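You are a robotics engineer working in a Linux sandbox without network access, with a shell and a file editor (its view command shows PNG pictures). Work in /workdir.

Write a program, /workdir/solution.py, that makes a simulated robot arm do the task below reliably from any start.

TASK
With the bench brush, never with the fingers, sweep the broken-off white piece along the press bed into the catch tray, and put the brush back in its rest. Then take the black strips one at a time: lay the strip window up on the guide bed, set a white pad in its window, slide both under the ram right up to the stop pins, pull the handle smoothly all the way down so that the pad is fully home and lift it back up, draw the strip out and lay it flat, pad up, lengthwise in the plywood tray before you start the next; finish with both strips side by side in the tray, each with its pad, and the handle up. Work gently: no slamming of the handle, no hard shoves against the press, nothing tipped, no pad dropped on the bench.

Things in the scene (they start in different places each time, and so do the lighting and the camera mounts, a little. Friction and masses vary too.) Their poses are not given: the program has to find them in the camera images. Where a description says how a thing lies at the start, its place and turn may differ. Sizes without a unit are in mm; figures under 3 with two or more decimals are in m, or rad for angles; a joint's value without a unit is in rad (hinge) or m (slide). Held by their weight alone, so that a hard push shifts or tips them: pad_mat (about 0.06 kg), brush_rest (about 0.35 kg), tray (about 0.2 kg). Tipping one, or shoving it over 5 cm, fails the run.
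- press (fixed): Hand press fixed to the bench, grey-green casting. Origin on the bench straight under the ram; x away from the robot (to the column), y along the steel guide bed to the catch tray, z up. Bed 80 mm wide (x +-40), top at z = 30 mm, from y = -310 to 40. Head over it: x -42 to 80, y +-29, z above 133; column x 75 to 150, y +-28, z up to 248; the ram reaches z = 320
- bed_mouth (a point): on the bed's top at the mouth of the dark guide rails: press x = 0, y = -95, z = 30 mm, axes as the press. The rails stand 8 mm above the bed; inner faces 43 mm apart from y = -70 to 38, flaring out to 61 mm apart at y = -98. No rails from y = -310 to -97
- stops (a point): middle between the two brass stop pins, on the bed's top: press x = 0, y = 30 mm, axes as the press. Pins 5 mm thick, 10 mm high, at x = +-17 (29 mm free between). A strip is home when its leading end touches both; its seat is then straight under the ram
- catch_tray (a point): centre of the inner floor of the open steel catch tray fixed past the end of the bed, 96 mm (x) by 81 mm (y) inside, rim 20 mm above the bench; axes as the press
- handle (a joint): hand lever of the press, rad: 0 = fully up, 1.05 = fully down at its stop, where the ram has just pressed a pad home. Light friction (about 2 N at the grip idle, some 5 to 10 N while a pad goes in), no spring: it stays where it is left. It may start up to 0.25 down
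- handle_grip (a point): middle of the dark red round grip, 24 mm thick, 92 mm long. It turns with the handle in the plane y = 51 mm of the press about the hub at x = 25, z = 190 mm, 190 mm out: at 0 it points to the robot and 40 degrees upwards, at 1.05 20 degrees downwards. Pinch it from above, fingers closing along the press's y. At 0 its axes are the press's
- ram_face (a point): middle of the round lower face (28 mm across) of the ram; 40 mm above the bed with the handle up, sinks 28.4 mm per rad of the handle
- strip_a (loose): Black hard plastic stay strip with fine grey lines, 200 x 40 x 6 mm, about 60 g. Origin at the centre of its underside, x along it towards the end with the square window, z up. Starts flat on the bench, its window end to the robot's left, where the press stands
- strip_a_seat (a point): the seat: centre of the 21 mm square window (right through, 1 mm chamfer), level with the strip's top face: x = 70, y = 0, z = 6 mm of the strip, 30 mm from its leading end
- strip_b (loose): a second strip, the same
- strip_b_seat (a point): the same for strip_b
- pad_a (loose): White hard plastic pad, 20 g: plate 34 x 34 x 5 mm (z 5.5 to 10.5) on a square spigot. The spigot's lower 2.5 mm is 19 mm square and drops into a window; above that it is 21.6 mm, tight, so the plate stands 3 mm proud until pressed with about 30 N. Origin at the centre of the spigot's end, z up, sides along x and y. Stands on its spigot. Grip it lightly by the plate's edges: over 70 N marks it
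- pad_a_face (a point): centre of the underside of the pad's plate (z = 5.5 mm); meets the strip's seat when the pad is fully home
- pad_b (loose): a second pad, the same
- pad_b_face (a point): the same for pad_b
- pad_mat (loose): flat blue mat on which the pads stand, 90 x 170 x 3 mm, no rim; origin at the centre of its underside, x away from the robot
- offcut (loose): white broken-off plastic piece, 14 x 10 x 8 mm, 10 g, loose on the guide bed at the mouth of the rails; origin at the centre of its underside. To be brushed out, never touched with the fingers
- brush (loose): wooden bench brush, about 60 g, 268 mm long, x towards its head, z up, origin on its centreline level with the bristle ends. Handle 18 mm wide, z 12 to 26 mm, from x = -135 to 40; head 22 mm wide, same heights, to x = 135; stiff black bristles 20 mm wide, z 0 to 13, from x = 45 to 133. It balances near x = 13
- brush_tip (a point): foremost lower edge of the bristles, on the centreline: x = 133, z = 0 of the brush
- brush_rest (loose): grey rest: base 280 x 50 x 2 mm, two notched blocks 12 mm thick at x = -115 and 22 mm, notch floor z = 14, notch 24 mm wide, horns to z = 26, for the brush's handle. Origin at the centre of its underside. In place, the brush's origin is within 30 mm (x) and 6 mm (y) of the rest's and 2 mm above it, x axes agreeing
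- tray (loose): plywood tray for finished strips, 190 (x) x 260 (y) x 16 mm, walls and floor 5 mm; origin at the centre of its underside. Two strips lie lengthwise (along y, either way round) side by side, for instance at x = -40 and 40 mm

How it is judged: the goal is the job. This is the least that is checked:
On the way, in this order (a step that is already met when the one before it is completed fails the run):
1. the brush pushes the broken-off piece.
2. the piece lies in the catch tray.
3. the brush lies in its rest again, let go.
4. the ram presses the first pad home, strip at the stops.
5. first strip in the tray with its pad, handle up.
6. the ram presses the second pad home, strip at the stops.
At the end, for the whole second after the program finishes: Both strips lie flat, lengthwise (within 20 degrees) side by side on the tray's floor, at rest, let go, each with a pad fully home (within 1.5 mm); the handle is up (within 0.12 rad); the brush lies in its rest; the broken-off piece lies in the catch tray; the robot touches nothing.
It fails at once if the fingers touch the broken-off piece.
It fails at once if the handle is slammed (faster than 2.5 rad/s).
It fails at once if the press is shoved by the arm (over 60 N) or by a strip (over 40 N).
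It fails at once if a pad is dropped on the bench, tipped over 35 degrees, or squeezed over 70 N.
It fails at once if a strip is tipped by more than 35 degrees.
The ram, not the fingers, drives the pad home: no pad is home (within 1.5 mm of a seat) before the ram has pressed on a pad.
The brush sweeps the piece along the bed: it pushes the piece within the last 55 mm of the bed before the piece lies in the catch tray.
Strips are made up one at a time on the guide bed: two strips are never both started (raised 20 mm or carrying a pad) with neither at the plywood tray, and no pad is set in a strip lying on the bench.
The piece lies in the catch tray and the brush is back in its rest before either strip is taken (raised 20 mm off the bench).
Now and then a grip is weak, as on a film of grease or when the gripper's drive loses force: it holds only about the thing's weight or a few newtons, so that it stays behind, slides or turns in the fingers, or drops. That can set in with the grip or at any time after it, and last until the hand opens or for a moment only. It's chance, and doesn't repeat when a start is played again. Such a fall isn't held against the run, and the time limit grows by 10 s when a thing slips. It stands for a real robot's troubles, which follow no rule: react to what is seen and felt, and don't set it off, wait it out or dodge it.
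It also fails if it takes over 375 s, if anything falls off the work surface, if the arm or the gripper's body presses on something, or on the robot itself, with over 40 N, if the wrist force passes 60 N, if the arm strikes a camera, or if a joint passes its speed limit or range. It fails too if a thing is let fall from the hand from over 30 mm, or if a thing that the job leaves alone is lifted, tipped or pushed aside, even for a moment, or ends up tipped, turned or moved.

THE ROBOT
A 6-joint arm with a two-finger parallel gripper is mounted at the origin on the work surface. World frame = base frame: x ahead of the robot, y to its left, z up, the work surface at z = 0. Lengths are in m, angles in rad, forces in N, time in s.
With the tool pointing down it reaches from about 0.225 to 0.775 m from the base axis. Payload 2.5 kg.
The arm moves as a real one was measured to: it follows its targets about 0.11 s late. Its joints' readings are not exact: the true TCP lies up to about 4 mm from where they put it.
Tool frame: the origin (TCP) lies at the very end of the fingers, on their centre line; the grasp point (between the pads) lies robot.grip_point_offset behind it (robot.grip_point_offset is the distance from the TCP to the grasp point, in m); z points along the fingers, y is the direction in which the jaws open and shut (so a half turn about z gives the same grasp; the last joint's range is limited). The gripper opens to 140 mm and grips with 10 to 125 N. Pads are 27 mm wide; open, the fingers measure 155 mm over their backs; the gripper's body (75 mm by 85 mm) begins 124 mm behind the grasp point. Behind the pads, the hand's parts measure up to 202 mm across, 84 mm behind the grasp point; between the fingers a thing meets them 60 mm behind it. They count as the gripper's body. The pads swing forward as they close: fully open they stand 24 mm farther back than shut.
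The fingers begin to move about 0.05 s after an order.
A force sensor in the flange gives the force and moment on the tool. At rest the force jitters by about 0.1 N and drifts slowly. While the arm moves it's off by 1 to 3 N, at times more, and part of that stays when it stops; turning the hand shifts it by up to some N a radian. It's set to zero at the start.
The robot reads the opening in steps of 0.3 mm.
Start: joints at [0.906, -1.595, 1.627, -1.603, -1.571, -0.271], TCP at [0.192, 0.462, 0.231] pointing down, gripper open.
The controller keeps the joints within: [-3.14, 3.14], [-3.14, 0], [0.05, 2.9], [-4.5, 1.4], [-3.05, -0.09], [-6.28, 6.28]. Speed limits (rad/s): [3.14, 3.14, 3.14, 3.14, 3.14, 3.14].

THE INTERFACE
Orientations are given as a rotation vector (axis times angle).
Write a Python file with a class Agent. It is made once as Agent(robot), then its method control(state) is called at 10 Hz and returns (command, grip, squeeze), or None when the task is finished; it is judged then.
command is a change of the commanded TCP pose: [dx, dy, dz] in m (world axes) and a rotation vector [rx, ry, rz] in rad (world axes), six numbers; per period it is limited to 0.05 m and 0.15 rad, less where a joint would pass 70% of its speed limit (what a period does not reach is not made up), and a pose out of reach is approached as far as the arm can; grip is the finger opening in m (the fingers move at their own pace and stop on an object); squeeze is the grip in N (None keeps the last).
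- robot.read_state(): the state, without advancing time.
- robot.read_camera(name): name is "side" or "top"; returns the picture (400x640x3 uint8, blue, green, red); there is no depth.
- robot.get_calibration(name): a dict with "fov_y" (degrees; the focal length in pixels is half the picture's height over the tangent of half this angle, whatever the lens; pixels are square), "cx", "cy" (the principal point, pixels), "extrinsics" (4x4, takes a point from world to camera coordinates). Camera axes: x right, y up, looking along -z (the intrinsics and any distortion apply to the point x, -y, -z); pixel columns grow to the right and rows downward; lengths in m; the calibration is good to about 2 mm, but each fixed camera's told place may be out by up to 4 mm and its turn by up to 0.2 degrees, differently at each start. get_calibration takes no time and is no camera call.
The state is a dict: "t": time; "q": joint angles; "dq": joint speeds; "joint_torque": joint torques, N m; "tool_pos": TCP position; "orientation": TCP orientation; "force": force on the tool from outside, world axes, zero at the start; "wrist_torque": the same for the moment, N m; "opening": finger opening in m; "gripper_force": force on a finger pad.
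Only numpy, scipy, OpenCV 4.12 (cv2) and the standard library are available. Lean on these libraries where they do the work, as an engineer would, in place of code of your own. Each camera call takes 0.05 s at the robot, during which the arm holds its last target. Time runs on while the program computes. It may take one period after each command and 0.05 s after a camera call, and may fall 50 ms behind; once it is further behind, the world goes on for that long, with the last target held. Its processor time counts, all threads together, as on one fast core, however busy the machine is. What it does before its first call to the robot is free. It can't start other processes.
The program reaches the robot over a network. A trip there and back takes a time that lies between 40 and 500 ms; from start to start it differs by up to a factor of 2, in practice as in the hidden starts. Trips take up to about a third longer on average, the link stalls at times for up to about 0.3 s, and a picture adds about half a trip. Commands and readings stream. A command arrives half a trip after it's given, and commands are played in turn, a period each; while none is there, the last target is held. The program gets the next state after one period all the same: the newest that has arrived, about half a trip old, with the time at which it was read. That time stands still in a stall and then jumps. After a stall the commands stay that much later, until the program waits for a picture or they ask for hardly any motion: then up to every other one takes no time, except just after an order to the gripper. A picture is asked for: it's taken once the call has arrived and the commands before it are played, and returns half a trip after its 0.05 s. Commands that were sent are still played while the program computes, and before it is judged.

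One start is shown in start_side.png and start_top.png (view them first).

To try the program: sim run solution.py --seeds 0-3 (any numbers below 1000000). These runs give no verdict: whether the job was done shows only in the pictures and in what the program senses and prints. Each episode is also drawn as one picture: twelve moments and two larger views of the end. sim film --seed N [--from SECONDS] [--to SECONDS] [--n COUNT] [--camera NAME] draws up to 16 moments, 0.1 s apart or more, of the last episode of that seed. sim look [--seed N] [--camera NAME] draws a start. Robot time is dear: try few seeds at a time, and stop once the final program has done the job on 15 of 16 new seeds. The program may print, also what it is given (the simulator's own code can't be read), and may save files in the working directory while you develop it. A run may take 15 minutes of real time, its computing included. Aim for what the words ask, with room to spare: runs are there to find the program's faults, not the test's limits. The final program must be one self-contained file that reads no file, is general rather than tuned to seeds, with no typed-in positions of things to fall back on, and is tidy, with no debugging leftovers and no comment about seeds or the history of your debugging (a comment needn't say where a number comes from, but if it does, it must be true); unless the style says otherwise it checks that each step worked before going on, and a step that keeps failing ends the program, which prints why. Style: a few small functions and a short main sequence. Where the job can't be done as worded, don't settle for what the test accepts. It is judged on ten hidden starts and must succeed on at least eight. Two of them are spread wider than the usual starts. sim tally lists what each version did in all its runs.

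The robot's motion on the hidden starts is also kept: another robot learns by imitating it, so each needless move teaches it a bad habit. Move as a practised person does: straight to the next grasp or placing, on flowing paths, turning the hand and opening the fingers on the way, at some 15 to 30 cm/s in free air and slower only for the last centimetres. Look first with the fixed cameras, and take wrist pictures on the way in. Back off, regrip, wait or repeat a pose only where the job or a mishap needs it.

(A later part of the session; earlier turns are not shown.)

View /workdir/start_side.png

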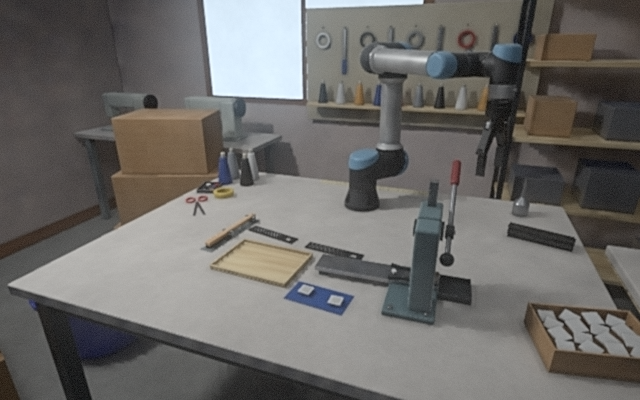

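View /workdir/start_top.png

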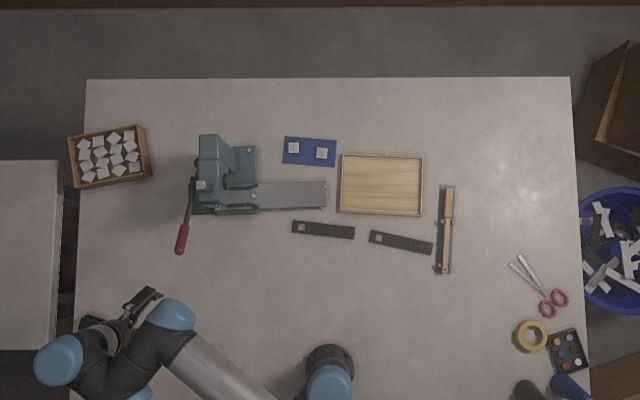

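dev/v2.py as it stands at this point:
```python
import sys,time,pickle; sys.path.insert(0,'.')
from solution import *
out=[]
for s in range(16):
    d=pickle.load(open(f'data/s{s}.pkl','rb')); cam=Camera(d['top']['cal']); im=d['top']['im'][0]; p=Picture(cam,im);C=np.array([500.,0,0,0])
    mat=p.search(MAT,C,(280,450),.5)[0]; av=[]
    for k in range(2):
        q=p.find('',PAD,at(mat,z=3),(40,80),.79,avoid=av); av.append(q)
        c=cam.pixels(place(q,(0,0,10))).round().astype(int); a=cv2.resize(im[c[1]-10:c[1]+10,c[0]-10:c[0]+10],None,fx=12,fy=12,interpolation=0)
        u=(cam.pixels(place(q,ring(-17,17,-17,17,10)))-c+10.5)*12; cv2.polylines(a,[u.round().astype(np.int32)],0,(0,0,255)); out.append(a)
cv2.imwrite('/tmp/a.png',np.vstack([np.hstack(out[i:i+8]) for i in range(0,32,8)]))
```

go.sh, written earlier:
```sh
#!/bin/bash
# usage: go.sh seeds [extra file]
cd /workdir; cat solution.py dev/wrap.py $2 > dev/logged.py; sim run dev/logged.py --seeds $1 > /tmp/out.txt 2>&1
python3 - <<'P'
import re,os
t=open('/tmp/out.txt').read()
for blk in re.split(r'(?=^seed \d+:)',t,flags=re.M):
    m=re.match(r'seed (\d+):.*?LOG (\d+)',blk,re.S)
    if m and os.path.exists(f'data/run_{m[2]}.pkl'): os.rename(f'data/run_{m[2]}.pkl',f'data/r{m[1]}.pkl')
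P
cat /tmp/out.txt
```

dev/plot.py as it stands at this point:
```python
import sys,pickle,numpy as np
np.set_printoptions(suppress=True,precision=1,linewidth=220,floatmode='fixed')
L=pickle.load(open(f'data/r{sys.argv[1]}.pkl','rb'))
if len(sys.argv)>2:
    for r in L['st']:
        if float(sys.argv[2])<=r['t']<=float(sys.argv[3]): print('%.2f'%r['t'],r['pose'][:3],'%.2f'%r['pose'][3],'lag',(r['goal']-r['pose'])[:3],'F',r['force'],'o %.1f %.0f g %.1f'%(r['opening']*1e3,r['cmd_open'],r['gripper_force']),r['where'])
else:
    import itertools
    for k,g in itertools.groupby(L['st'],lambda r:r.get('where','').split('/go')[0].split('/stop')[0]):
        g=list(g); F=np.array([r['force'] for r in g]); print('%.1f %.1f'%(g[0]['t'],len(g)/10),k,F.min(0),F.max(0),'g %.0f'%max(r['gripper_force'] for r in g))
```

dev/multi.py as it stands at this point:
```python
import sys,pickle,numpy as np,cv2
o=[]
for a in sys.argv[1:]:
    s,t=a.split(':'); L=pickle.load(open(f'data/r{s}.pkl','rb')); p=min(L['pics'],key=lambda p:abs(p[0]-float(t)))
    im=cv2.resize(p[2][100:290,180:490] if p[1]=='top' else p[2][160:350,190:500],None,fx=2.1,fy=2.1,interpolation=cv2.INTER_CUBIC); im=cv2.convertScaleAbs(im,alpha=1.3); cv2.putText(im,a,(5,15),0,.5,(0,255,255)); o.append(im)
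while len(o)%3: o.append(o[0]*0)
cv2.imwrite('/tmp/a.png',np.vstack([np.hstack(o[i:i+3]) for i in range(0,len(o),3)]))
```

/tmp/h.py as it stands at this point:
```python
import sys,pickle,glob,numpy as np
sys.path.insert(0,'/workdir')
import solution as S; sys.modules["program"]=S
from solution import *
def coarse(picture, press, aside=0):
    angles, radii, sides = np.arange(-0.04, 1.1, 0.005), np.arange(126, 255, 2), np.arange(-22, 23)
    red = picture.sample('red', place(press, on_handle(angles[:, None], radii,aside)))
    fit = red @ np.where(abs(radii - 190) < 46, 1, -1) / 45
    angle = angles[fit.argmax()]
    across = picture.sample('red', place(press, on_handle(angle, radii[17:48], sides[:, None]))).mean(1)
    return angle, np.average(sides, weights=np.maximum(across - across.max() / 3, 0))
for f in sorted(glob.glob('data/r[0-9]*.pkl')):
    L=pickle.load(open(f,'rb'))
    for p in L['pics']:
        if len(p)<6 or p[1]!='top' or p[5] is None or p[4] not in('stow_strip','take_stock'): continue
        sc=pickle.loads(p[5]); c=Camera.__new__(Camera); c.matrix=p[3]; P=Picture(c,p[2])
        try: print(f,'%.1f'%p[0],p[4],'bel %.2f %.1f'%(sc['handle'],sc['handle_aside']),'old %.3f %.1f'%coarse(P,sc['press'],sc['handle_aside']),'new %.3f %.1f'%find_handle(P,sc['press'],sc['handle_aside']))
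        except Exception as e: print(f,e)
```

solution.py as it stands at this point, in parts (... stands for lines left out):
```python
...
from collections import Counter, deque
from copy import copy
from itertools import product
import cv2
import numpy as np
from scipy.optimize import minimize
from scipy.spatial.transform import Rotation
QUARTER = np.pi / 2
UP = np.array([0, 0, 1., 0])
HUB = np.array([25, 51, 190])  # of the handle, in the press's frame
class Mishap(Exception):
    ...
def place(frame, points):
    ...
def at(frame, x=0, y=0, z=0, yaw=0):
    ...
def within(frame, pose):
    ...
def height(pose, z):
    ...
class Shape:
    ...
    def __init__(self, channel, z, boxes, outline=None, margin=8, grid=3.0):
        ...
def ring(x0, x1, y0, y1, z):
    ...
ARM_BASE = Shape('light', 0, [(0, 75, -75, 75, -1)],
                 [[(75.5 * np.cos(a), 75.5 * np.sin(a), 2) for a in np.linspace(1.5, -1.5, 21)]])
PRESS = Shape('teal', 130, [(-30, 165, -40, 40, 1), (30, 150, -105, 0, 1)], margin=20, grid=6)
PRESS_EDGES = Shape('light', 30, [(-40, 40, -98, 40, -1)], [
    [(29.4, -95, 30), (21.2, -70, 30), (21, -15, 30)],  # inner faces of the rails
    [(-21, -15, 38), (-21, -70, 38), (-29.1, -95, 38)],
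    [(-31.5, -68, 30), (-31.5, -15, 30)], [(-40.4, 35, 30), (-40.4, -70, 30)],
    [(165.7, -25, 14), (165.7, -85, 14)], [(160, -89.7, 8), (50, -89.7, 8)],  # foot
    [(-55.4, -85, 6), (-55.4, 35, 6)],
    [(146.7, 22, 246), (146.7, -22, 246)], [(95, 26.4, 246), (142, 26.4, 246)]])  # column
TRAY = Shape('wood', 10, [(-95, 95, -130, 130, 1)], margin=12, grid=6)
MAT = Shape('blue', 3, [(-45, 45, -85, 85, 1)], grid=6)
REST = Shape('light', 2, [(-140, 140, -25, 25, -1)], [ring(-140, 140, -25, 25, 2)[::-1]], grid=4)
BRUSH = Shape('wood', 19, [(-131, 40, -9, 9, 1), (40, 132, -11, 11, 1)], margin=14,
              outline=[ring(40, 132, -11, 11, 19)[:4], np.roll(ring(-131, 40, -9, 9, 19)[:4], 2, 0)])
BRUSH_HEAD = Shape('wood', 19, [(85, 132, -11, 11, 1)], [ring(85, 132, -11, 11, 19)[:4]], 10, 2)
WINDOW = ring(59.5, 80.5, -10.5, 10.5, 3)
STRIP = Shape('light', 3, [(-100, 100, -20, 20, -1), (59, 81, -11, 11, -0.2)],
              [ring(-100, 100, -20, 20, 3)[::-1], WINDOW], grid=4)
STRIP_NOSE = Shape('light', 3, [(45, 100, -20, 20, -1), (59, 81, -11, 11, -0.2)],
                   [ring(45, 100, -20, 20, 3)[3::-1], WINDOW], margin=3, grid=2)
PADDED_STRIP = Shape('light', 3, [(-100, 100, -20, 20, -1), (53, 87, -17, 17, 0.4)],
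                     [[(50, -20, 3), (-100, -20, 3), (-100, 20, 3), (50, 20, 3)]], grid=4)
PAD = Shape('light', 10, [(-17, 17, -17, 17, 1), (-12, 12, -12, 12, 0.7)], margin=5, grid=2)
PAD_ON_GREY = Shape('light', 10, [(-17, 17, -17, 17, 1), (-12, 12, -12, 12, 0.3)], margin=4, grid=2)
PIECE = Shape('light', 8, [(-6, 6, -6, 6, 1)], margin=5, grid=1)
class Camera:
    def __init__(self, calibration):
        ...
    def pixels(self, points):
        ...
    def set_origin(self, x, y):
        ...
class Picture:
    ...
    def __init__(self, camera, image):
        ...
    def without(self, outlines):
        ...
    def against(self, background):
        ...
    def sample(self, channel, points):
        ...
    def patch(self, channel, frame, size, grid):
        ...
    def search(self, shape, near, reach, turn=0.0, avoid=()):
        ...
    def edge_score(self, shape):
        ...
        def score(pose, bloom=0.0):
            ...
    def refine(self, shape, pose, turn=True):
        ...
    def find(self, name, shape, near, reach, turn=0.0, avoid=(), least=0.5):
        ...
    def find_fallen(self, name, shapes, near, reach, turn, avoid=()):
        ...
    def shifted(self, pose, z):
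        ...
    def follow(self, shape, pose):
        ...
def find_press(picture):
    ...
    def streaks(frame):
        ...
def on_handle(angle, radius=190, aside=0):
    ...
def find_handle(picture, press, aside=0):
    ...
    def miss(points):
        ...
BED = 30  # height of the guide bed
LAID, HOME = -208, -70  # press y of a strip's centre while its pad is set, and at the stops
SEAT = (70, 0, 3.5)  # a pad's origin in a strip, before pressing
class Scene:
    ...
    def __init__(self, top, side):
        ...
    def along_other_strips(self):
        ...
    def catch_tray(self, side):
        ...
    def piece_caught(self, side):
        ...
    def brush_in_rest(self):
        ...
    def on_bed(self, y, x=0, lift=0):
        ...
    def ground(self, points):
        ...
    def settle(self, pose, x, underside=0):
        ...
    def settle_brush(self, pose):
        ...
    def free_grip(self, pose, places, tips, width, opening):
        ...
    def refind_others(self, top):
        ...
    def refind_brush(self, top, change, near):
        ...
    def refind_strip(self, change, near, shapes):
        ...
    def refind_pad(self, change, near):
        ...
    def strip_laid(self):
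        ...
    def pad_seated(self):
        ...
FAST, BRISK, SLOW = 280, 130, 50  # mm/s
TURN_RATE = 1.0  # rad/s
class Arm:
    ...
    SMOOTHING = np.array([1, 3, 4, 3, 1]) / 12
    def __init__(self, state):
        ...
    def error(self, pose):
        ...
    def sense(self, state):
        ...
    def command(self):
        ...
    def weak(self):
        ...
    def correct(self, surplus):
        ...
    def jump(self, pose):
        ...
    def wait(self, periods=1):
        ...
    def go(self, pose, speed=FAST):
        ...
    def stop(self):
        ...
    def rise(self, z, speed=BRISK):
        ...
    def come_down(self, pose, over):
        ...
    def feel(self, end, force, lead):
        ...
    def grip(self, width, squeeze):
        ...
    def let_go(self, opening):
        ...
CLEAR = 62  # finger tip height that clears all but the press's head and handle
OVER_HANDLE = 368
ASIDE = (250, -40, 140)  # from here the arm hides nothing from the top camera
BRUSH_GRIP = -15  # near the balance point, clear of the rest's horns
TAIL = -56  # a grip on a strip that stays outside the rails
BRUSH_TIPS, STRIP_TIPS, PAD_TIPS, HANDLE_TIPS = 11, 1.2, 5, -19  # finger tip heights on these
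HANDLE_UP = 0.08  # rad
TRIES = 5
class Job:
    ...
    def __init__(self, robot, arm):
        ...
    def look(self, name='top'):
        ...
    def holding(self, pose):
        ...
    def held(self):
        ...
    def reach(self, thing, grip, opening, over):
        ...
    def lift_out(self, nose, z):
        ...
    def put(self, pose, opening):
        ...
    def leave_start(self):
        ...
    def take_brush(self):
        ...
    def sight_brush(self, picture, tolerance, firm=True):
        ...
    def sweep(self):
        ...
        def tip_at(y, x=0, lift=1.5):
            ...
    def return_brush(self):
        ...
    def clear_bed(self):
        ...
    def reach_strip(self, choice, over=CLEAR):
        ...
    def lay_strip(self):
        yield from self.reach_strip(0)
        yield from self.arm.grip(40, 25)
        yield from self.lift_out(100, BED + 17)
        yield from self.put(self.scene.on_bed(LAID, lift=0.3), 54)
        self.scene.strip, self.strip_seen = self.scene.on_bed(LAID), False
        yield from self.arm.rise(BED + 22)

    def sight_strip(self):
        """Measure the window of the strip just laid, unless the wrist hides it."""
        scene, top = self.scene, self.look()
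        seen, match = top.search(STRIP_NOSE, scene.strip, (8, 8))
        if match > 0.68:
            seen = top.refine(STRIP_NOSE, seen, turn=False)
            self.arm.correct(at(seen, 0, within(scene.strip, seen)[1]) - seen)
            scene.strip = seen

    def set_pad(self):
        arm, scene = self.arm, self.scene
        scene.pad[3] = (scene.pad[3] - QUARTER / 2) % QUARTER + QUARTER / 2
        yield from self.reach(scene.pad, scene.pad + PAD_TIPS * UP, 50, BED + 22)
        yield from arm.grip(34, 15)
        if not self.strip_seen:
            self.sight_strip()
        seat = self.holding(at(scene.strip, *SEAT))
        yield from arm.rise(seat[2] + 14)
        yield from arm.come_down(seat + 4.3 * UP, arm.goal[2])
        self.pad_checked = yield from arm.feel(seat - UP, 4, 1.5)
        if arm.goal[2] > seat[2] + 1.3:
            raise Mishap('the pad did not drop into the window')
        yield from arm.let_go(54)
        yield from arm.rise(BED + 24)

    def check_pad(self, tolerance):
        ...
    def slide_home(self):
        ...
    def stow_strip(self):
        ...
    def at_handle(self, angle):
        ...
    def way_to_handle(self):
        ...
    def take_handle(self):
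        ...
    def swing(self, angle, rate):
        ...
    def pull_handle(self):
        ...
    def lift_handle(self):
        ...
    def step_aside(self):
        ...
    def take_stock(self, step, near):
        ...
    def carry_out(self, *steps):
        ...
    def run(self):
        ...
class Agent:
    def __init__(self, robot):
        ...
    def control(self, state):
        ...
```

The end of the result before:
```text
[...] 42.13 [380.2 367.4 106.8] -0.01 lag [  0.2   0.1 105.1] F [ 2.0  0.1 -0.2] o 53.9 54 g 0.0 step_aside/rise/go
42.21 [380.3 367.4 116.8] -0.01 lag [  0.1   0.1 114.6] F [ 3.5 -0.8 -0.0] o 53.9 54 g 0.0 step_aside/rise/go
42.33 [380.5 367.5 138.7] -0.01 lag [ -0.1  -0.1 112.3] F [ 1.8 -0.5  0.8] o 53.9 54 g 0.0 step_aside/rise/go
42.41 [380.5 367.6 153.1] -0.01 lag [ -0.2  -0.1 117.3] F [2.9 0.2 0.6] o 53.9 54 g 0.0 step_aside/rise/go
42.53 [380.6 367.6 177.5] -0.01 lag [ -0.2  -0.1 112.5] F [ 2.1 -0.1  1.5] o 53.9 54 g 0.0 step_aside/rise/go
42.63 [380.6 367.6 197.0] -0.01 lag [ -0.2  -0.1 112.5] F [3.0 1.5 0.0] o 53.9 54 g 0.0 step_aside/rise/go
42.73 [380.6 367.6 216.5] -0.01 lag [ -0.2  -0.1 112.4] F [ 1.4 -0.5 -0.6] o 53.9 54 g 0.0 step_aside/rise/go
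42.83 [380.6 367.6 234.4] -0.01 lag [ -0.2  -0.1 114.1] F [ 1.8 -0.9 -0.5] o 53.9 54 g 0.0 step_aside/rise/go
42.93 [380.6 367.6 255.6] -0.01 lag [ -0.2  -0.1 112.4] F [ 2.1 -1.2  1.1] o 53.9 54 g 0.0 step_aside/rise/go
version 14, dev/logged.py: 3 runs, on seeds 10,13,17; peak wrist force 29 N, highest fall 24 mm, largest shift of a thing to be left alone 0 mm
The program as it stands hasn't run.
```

```bash
cd /workdir && cat > /tmp/rg.py <<'E'
import sys,pickle,numpy as np,time
sys.path.insert(0,'/workdir')
from solution import *
np.set_printoptions(suppress=True,precision=2,linewidth=200)
R={}
for s in range(24):
    D=pickle.load(open(f'data/s{s}.pkl','rb'))
    top=Picture(Camera(D['top']['cal']),D['top']['im'][0]); side=Picture(Camera(D['side']['cal']),D['side']['im'][0])
    sc=Scene(top,side)
    for k,v in dict(press=sc.press,tray=sc.tray,mat=sc.mat,brush=sc.brush,s0=sc.strips[0],s1=sc.strips[1],p0=sc.pads[0],p1=sc.pads[1],piece=within(sc.press,sc.piece),
       trayrel=within(sc.press,sc.tray),p0m=within(sc.mat,sc.pads[0]),p1m=within(sc.mat,sc.pads[1])).items(): R.setdefault(k,[]).append(v)
for k,v in R.items(): print(k,np.min(v,0),np.max(v,0))
E
python3 /tmp/rg.py; python3 -m pyflakes solution.py 2>&1 | head; awk 'length>110' solution.py; for n in $(grep -oP '(?<=def )\w+' solution.py | sort -u); do c=$(grep -cw $n solution.py); [ $c -lt 2 ] && echo unused $n; done; for n in $(grep -oP '\b[A-Z_]{3,}\b' solution.py | sort -u); do c=$(grep -ow $n solution.py|wc -l); [ $c -lt 2 ] && echo once $n; done
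```

```text
press [494.73 178.76   0.    -0.06] [592.16 359.63   0.     0.04]
tray [ 538.31 -289.84    0.     -0.06] [ 628.47 -133.27    0.      0.05]
mat [640.16 -41.69   0.    -0.21] [716.46 135.61   0.     0.26]
brush [ 415.13 -491.31    2.     -0.14] [ 524.54 -325.39    2.      0.15]
s0 [ 350.43 -291.14    0.      1.07] [ 448.71 -161.48    0.      1.59]
s1 [379.5  -23.34   0.     1.31] [471.95 196.65   0.     1.87]
p0 [638.67 -80.73   3.    -0.45] [718.59  92.56   3.     0.53]
p1 [636.85   9.31   3.    -0.45] [714.75 182.12   3.     0.55]
piece [ -7. -90.  30.   0.] [  3. -50.  30.   0.]
trayrel [   2.07 -518.58    0.     -0.08] [  73.55 -466.29    0.      0.09]
p0m [ -6.49 -51.3    3.    -0.45] [  7.6  -36.37   3.     0.48]
p1m [-7.57 36.46  3.   -0.49] [ 7.79 51.78  3.    0.47]
        shape, pad = change.find_fallen('pad', [PAD, PAD_ON_GREY], height(near, 20), (130, 130), 0.8, self.pads)
unused control
once INPAINT_TELEA
once INTER_CUBIC
once INTER_LINEAR
once TM_CCOEFF_NORMED
once WARP_INVERSE_MAP
```

```bash
cd /workdir && python3 - <<'E'
s=open('solution.py').read()
s=s.replace("""        shape, pad = change.find_fallen('pad', [PAD, PAD_ON_GREY], height(near, 20), (130, 130), 0.8, self.pads)
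""","""        shape, pad = change.find_fallen('pad', [PAD, PAD_ON_GREY], height(near, 20), (130, 130), 0.8,
                                        self.pads)
""")
open('solution.py','w').write(s)
E
sim run solution.py --seeds 100-103
```

```text
seed 100: ran (94.92 s, 0.79 s of it while the program computed)
  peaks (forces smoothed over 0.04 s; joint_speed as a share of its limit): {'wrist_N': 26.31, 'joint_speed': 0.36}
  printed:
    set_pad: it slipped out of the fingers
seed 101: ran (83.99 s, 0.68 s of it while the program computed)
  peaks (forces smoothed over 0.04 s; joint_speed as a share of its limit): {'wrist_N': 27.61, 'joint_speed': 0.41}
seed 102: ran (82.54 s, 0.63 s of it while the program computed)
  peaks (forces smoothed over 0.04 s; joint_speed as a share of its limit): {'wrist_N': 26.21, 'joint_speed': 0.36}
seed 103: ran (111.82 s, 1.15 s of it while the program computed)
  peaks (forces smoothed over 0.04 s; joint_speed as a share of its limit): {'wrist_N': 30.74, 'joint_speed': 0.36}
  printed:
    set_pad: the pad did not drop into the window
    set_pad: the pad did not drop into the window
    slide_home: the strip is not at the stops
    set_pad: the pad did not drop into the window
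seed 100 drawn, picture: /workdir/pics/film_69_100.png
seed 101 drawn, picture: /workdir/pics/film_69_101.png
seed 102 drawn, picture: /workdir/pics/film_69_102.png
seed 103 drawn, picture: /workdir/pics/film_69_103.png
4 run
```

View /workdir/pics/film_69_103.png

View /workdir/pics/film_69_100.png

```bash
cd /workdir && dev/go.sh 103
```

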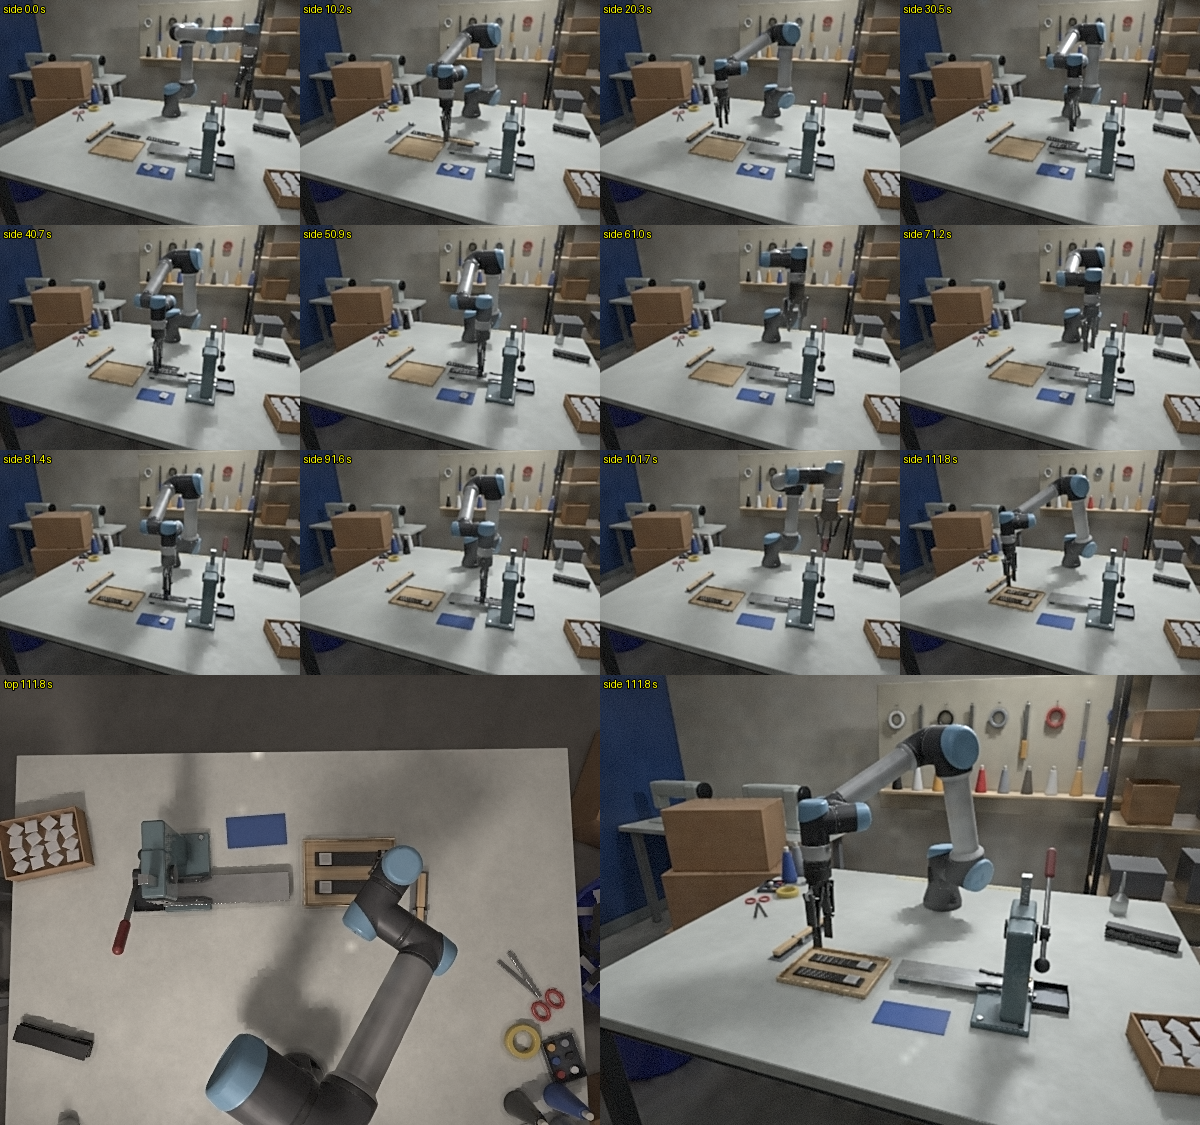

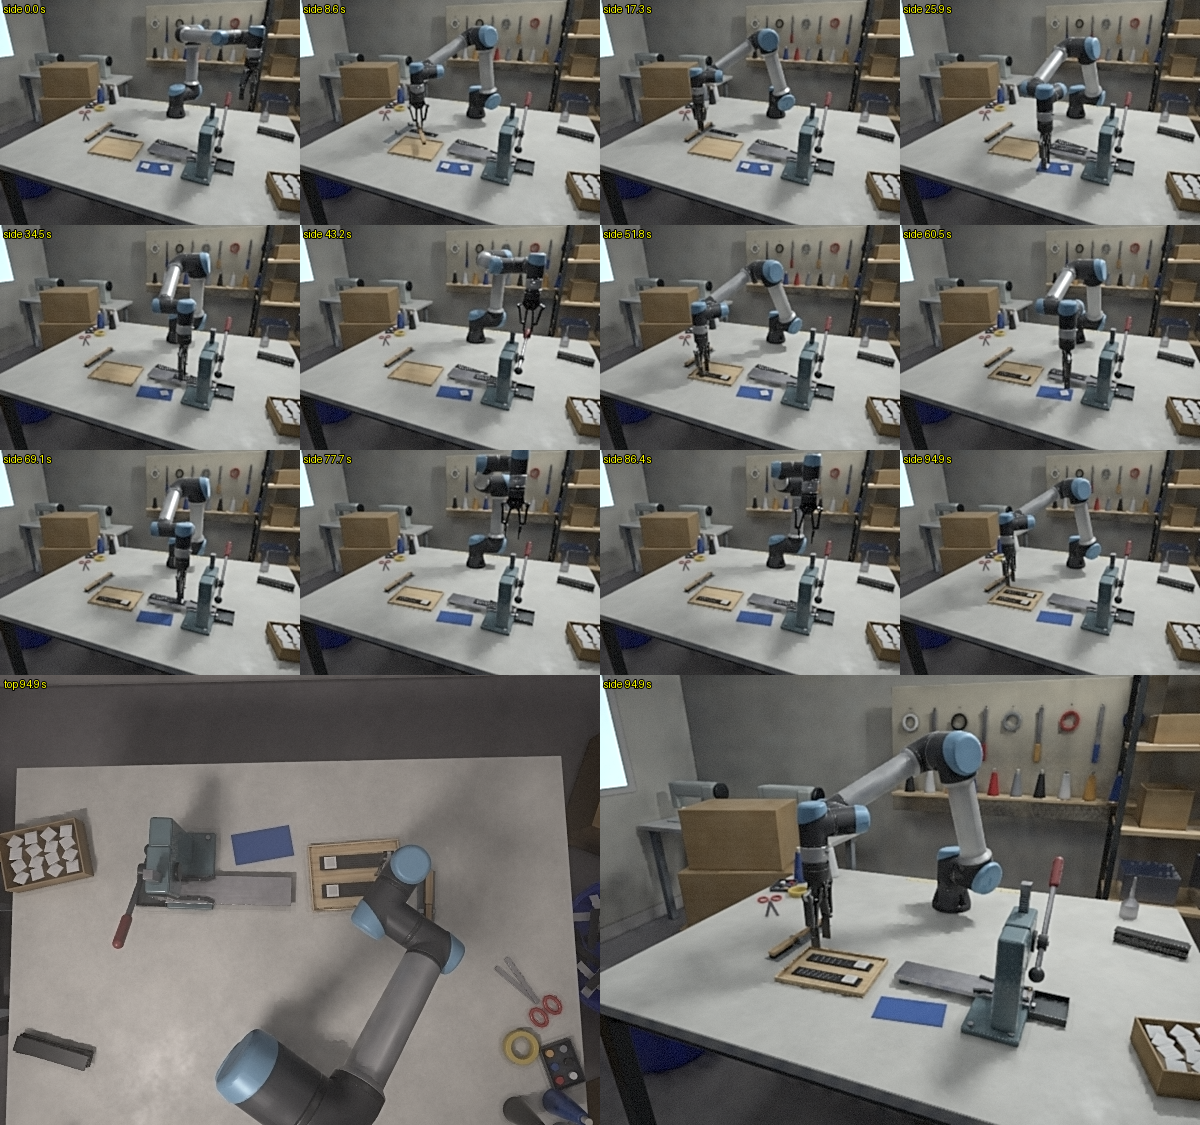

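```text
seed 103: ran (93.15 s, 0.73 s of it while the program computed)
  peaks (forces smoothed over 0.04 s; joint_speed as a share of its limit): {'wrist_N': 30.14, 'joint_speed': 0.36}
  printed:
    LOG 1799217696821134294
    0.0   handle 0.255 0.8
    6.8   fit BRUSH_HEAD 0.80 [-1.17  0.57  0.    0.  ]
    9.5   fit BRUSH_HEAD 0.74 [-2.26 -2.58  0.    0.  ]
    9.5   trim [-2.58 -0.07  0.    0.  ] at [534.9   -1.23  57.     1.6 ]
    14.0   piece 0.67 16 120
    14.0   low BRUSH_HEAD 0.67
    14.0   fit BRUSH_HEAD 0.67 [-5.28  0.39  0.    0.  ]
    26.2   fit STRIP_NOSE 0.76 [-0.26  2.98  0.    0.  ]
    26.2   trim [0.39 0.01 0.   0.  ] at [685.06  66.17   8.     1.15]
    29.7   feel True left [ 0.    0.   -0.95] F [-2.07 -0.12  5.53] dt 1.7
    34.6   feel True left [-0.18  6.42  0.  ] F [-0.44 -6.57  2.56] dt 1.3
    41.9   feel True left [ 3.54  0.1  -9.43] F [-16.57  -6.84  19.34] dt 2.0
    47.9   handle 0.035 0.8
    47.9   fit TRAY 0.94 [-3.8  -2.04  0.   -0.01]
    51.3   fit PAD 0.90 [ 1.01  2.33  0.   -0.01]
    54.9   WEAK 11.918282210826874 lay_strip/lift_out/rise/go
    lay_strip: it slipped out of the fingers
    57.1   low TRAY 0.68
    57.1   fit PAD 0.93 [0.79 1.95 0.   0.  ]
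    57.1   handle 0.035 1.0
    57.1   fit STRIP 0.96 [-1.39  0.68  0.   -0.  ]
    57.1   fit STRIP 0.96 [ -0.09   0.48 -15.    -0.  ]
    63.9   fit STRIP_NOSE 0.79 [-0.1   0.27  0.    0.  ]
    63.9   trim [0.66 0.02 0.   0.  ] at [689.18 143.3    8.     1.33]
    67.5   feel True left [ 0.    0.   -0.92] F [-1.66  0.1   5.12] dt 2.0
    73.0   feel True left [-0.14  5.23  0.  ] F [ -0.24 -10.45   1.99] dt 1.8
    81.3   feel True left [ 2.83  0.08 -7.54] F [-20.23  -7.07  22.06] dt 2.6
    87.1   handle 0.020 0.4
    87.1   low TRAY 0.68
    90.4   fit PAD 0.91 [-0.07  1.65  0.   -0.01]
    91.7 END trim [0.66 0.02 0.   0.  ] 
seed 103 drawn, picture: /workdir/pics/film_70_103.png
1 run
```

```bash
cd /workdir && cat > /tmp/v.py <<'E'
import sys,pickle,numpy as np,cv2
sys.path.insert(0,'/workdir')
import solution as S; sys.modules['program']=S
from solution import *
L=pickle.load(open(f'data/r{sys.argv[1]}.pkl','rb'))
ts=np.array([r['t'] for r in L['st']])
T=[]
for p in L['pics']:
    if p[1]!='top' or p[4] not in('sweep','sight_strip'): continue
    sc=pickle.loads(p[5]); c=Camera.__new__(Camera); c.matrix=p[3]
    g=L['st'][np.searchsorted(ts,p[0])-1]['goal']
    if p[4]=='sweep': pose=at(g,15,0,-11); sh=BRUSH_HEAD; cen=at(pose,100,0,19)
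    else: pose=sc['strip']; sh=STRIP_NOSE; cen=at(pose,70)
    u=c.pixels(cen[:3]).astype(int); k=8
    t=cv2.resize(p[2][u[1]-30:u[1]+30,u[0]-30:u[0]+30],None,fx=k,fy=k,interpolation=cv2.INTER_CUBIC)
    for q in c.pixels(place(pose,sh.points)).reshape(-1,2): cv2.circle(t,tuple(((q-u+30.5)*k).astype(int)),1,(0,255,0),-1)
    cv2.putText(t,'%.1f'%p[0],(5,20),0,.7,(0,255,255),2); T.append(t)
cv2.imwrite('/tmp/a.png',np.hstack(T))
E
python3 /tmp/v.py 103; python3 dev/plot.py 103 27 30.5
```

View /tmp/a.png

```text
27.03 [684.9  66.2   9.4] 1.15 lag [-23.1  16.7  43.1] F [-0.1  1.0 -1.2] o 32.9 0 g 15.1 set_pad/come_down/go
27.12 [684.9  66.2  12.3] 1.15 lag [-46.3  33.4  40.2] F [-0.0  0.5 -1.1] o 32.9 0 g 15.1 set_pad/come_down/go
27.23 [684.9  66.2  19.7] 1.15 lag [-69.6  50.2  32.8] F [ 0.6  0.3 -1.5] o 32.9 0 g 15.1 set_pad/come_down/go
27.32 [684.8  66.4  28.4] 1.15 lag [-92.7  66.7  24.1] F [ 1.2 -1.0 -0.9] o 32.9 0 g 15.1 set_pad/come_down/go
27.43 [682.0  68.3  39.8] 1.16 lag [-113.2   81.5   12.7] F [ 1.0 -0.3 -0.9] o 32.9 0 g 15.1 set_pad/come_down/go
27.54 [673.0  74.9  47.5] 1.18 lag [-127.4   91.6    5.0] F [ 0.1 -0.3 -0.7] o 32.9 0 g 15.1 set_pad/come_down/go
27.63 [658.9  85.1  50.9] 1.22 lag [-136.6   98.1    1.6] F [ 0.1  0.4 -0.5] o 32.9 0 g 15.1 set_pad/come_down/go
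27.73 [642.0  97.4  52.3] 1.27 lag [-119.7   85.8   -3.0] F [ 0.8 -0.2 -2.7] o 32.9 0 g 15.1 set_pad/come_down/go
27.81 [624.9 109.7  52.5] 1.31 lag [-102.6   73.5   -6.5] F [ 1.6  0.0 -1.0] o 32.9 0 g 15.1 set_pad/come_down/go
27.91 [602.1 126.2  52.6] 1.38 lag [-79.8  57.1  -9.8] F [ 0.0 -0.8 -1.2] o 32.9 0 g 15.1 set_pad/come_down/go
28.03 [573.4 146.9  52.6] 1.46 lag [-51.1  36.3 -11.3] F [-0.2 -0.3 -1.9] o 32.9 0 g 15.1 set_pad/_feel/feel
28.13 [552.2 162.1  52.3] 1.52 lag [-29.9  21.1 -11.0] F [-0.5  0.6  1.2] o 32.9 0 g 15.1 set_pad/_feel/feel
28.23 [537.1 173.0  51.5] 1.56 lag [-14.8  10.3 -10.2] F [-1.1  1.8 -0.5] o 32.9 0 g 15.1 set_pad/_feel/feel
28.32 [527.8 179.5  49.8] 1.58 lag [-5.5  3.7 -8.5] F [-1.2  0.1 -1.5] o 32.9 0 g 15.1 set_pad/_feel/feel
28.43 [523.2 182.7  46.8] 1.60 lag [-0.9  0.5 -5.5] F [ 0.1  1.5 -1.0] o 32.9 0 g 15.1 set_pad/_feel/feel
28.53 [522.4 183.2  44.3] 1.60 lag [-0.1  0.0 -3.0] F [ 0.7  0.5 -0.3] o 32.9 0 g 15.1 set_pad/_feel/feel
28.63 [522.3 183.2  42.5] 1.60 lag [ 0.0 -0.0 -1.5] F [ 0.0  0.3 -0.1] o 32.9 0 g 15.1 set_pad/_feel/feel
28.73 [522.3 183.2  41.6] 1.60 lag [ 0.0  0.0 -1.5] F [ 0.0  0.1 -0.2] o 32.9 0 g 15.1 set_pad/_feel/feel
28.83 [522.3 183.2  41.3] 1.60 lag [ 0.0  0.0 -1.5] F [0.2 0.1 0.1] o 32.9 0 g 15.1 set_pad/_feel/feel
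28.93 [522.3 183.2  41.3] 1.60 lag [ 0.0  0.0 -1.5] F [ 0.4 -0.1  0.1] o 32.9 0 g 15.1 set_pad/_feel/feel
29.02 [522.3 183.2  41.0] 1.60 lag [-0.0  0.0 -1.5] F [0.2 0.1 1.0] o 32.9 0 g 15.2 set_pad/_feel/feel
29.13 [522.4 183.2  40.6] 1.60 lag [-0.1  0.0 -1.5] F [ 1.0 -0.5  0.8] o 32.9 0 g 15.1 set_pad/_feel/feel
29.23 [522.3 183.2  39.9] 1.60 lag [ 0.0  0.0 -1.5] F [0.1 0.1 0.4] o 32.9 0 g 15.1 set_pad/_feel/feel
29.34 [522.3 183.2  39.7] 1.60 lag [ 0.0  0.0 -1.5] F [-0.1  0.2  0.5] o 32.9 0 g 15.1 set_pad/_feel/feel
29.43 [522.3 183.2  39.5] 1.60 lag [-0.0  0.0 -1.5] F [-0.5  0.4  0.7] o 32.9 0 g 15.1 set_pad/_feel/feel
29.53 [522.3 183.2  39.1] 1.60 lag [-0.0  0.0 -1.5] F [-0.1  0.4  0.6] o 32.9 0 g 15.1 set_pad/_feel/feel
29.62 [522.3 183.2  38.6] 1.60 lag [ 0.0  0.0 -1.1] F [-0.1  0.6  0.2] o 32.9 0 g 15.2 set_pad/_feel/feel
29.74 [522.4 183.2  38.5] 1.60 lag [-0.1  0.0  0.0] F [-2.1 -0.1  5.5] o 32.9 54 g 15.5 set_pad/let_go
29.83 [522.4 183.2  38.4] 1.60 lag [-0.1  0.1  0.1] F [-3.5 -0.1  8.1] o 32.9 54 g 15.7 set_pad/let_go
29.93 [522.5 183.2  38.2] 1.60 lag [-0.2  0.1 15.8] F [-5.0 -0.3 11.6] o 32.9 54 g 16.0 set_pad/rise/go
30.02 [522.5 183.2  38.2] 1.60 lag [  0.5 -25.2  15.8] F [-0.2  0.9  0.1] o 37.0 54 g 0.0 slide_home/reach_strip/reach/come_down/go
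30.13 [522.3 183.2  38.3] 1.60 lag [  1.4 -50.4  15.7] F [-0.5  0.9 -0.3] o 53.9 54 g 0.0 slide_home/reach_strip/reach/come_down/go
30.23 [522.3 183.2  38.6] 1.60 lag [  2.1 -75.6  15.4] F [-0.0  1.0 -0.7] o 53.9 54 g 0.0 slide_home/reach_strip/reach/come_down/go
30.33 [522.2 182.9  39.8] 1.60 lag [   2.8 -100.5   14.2] F [-0.6  0.9 -0.8] o 53.9 54 g 0.0 slide_home/reach_strip/reach/come_down/go
30.43 [522.3 180.7  43.1] 1.60 lag [   3.5 -123.4   10.9] F [-1.3  1.7 -1.4] o 53.9 54 g 0.0 slide_home/reach_strip/reach/come_down/go
```

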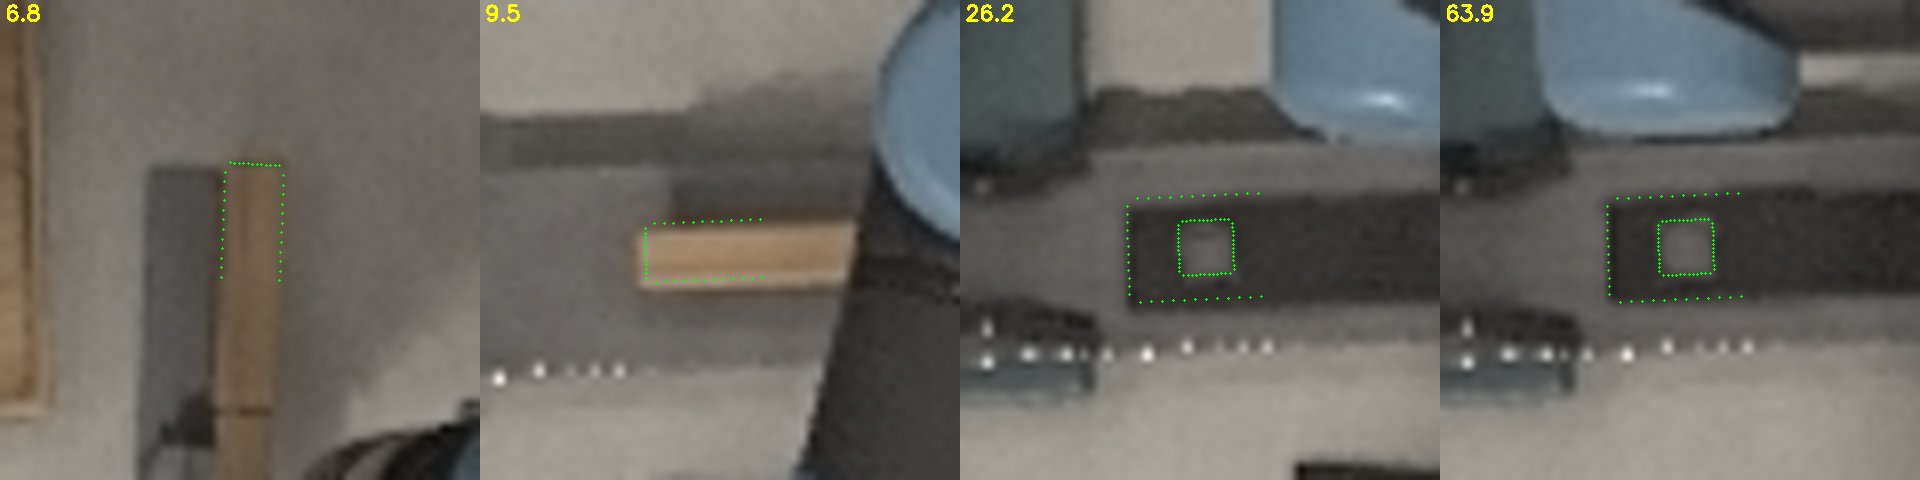

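```bash
cd /workdir && cat > /tmp/v2.py <<'E'
import sys,pickle,numpy as np,cv2,glob
sys.path.insert(0,'/workdir')
import solution as S; sys.modules['program']=S
from solution import *
np.set_printoptions(suppress=True,precision=2,linewidth=200)
T=[]
for f in sorted(glob.glob('data/r[0-9]*.pkl')):
    try: L=pickle.load(open(f,'rb'))
    except Exception: continue
    tr=[];last=np.zeros(4)
    for r in L['st']:
        if 'trim' in r and np.abs(r['trim']-last)[:2].max()>1e-6: last=r['trim']; tr.append('%s %.2f'%(r['where'].split('/')[-2:][0] if 'clear' in r['where'] else r['where'].split('/')[0],last[0]))
    print(f,tr)
L=pickle.load(open('data/r103.pkl','rb'))
for r in L['st']:
    if 9<r['t']<9.9: print(r['t'],r['goal'],r['pose'],r['trim'])
p=[p for p in L['pics'] if p[4]=='sweep'][1]
c=Camera.__new__(Camera); c.matrix=p[3]; P=Picture(c,p[2])
g=[r for r in L['st'] if r['t']<p[0]][-1]['goal']
pose=at(g,15,0,-11)
for ch in('wood','light'): print(ch,P.patch(ch,at(pose,95,-24,19),(15,25),2).mean(1))
print(P.search(BRUSH_HEAD,pose,(45,20)),pose)
E
python3 /tmp/v2.py
```

```text
data/r0.pkl ['sweep -0.64', 'set_pad -0.36', 'set_pad -0.47']
data/r1.pkl ['sweep 0.12', 'set_pad 0.09', 'set_pad 0.03']
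data/r10.pkl ['sweep -0.33', 'set_pad 0.16']
data/r103.pkl ['sweep -2.58', 'set_pad 0.39', 'set_pad 0.66']
data/r11.pkl ['sweep -0.83', '_run2 0.23', '_run2 0.05']
data/r12.pkl ['sweep 2.13', '_run2 1.69']
data/r13.pkl ['sweep 0.05', 'set_pad 0.68', 'set_pad 0.81']
data/r14.pkl []
data/r17.pkl ['sweep -0.08', 'set_pad 1.22']
data/r2.pkl ['sweep -0.88', 'set_pad -1.11', 'set_pad -1.08']
data/r3.pkl ['sweep 0.26']
data/r4.pkl ['sweep 0.32', 'set_pad 0.20', 'set_pad -0.32']
data/r6.pkl ['sweep -0.25', '_run2 -0.17']
data/r7.pkl ['sweep 2.15', 'sweep 2.05', 'set_pad 1.48']
data/r8.pkl []
9.0833 [532.32  -1.3   57.     1.6 ] [505.23 -82.73  56.97   1.2 ] [0. 0. 0. 0.]
9.1667 [532.32  -1.3   57.     1.6 ] [510.89 -65.84  56.94   1.29] [0. 0. 0. 0.]
9.275 [532.32  -1.3   57.     1.6 ] [518.16 -44.15  56.98   1.39] [0. 0. 0. 0.]
9.3917 [532.32  -1.3   57.     1.6 ] [524.81 -24.    56.98   1.49] [0. 0. 0. 0.]
9.4583 [533.92  11.25  53.38   1.6 ] [530.39 -14.84  56.99   1.53] [-2.58 -0.07  0.    0.  ]
wood [0.   0.01 0.05 0.14 0.29 0.48 0.68 0.74 0.75 0.73 0.79 0.86 0.93 0.98 1.   0.97 0.86 0.72 0.61 0.57 0.53 0.38 0.25 0.13 0.06]
light [0.58 0.57 0.56 0.55 0.53 0.51 0.52 0.63 0.81 1.01 1.05 1.05 1.04 1.02 0.99 0.95 1.   1.06 1.06 0.86 0.66 0.67 0.69 0.7  0.71]
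(array([531.97,  11.7 ,  46.  ,   1.6 ]), np.float32(0.73939973)) [531.91  13.7   46.     1.6 ]
```

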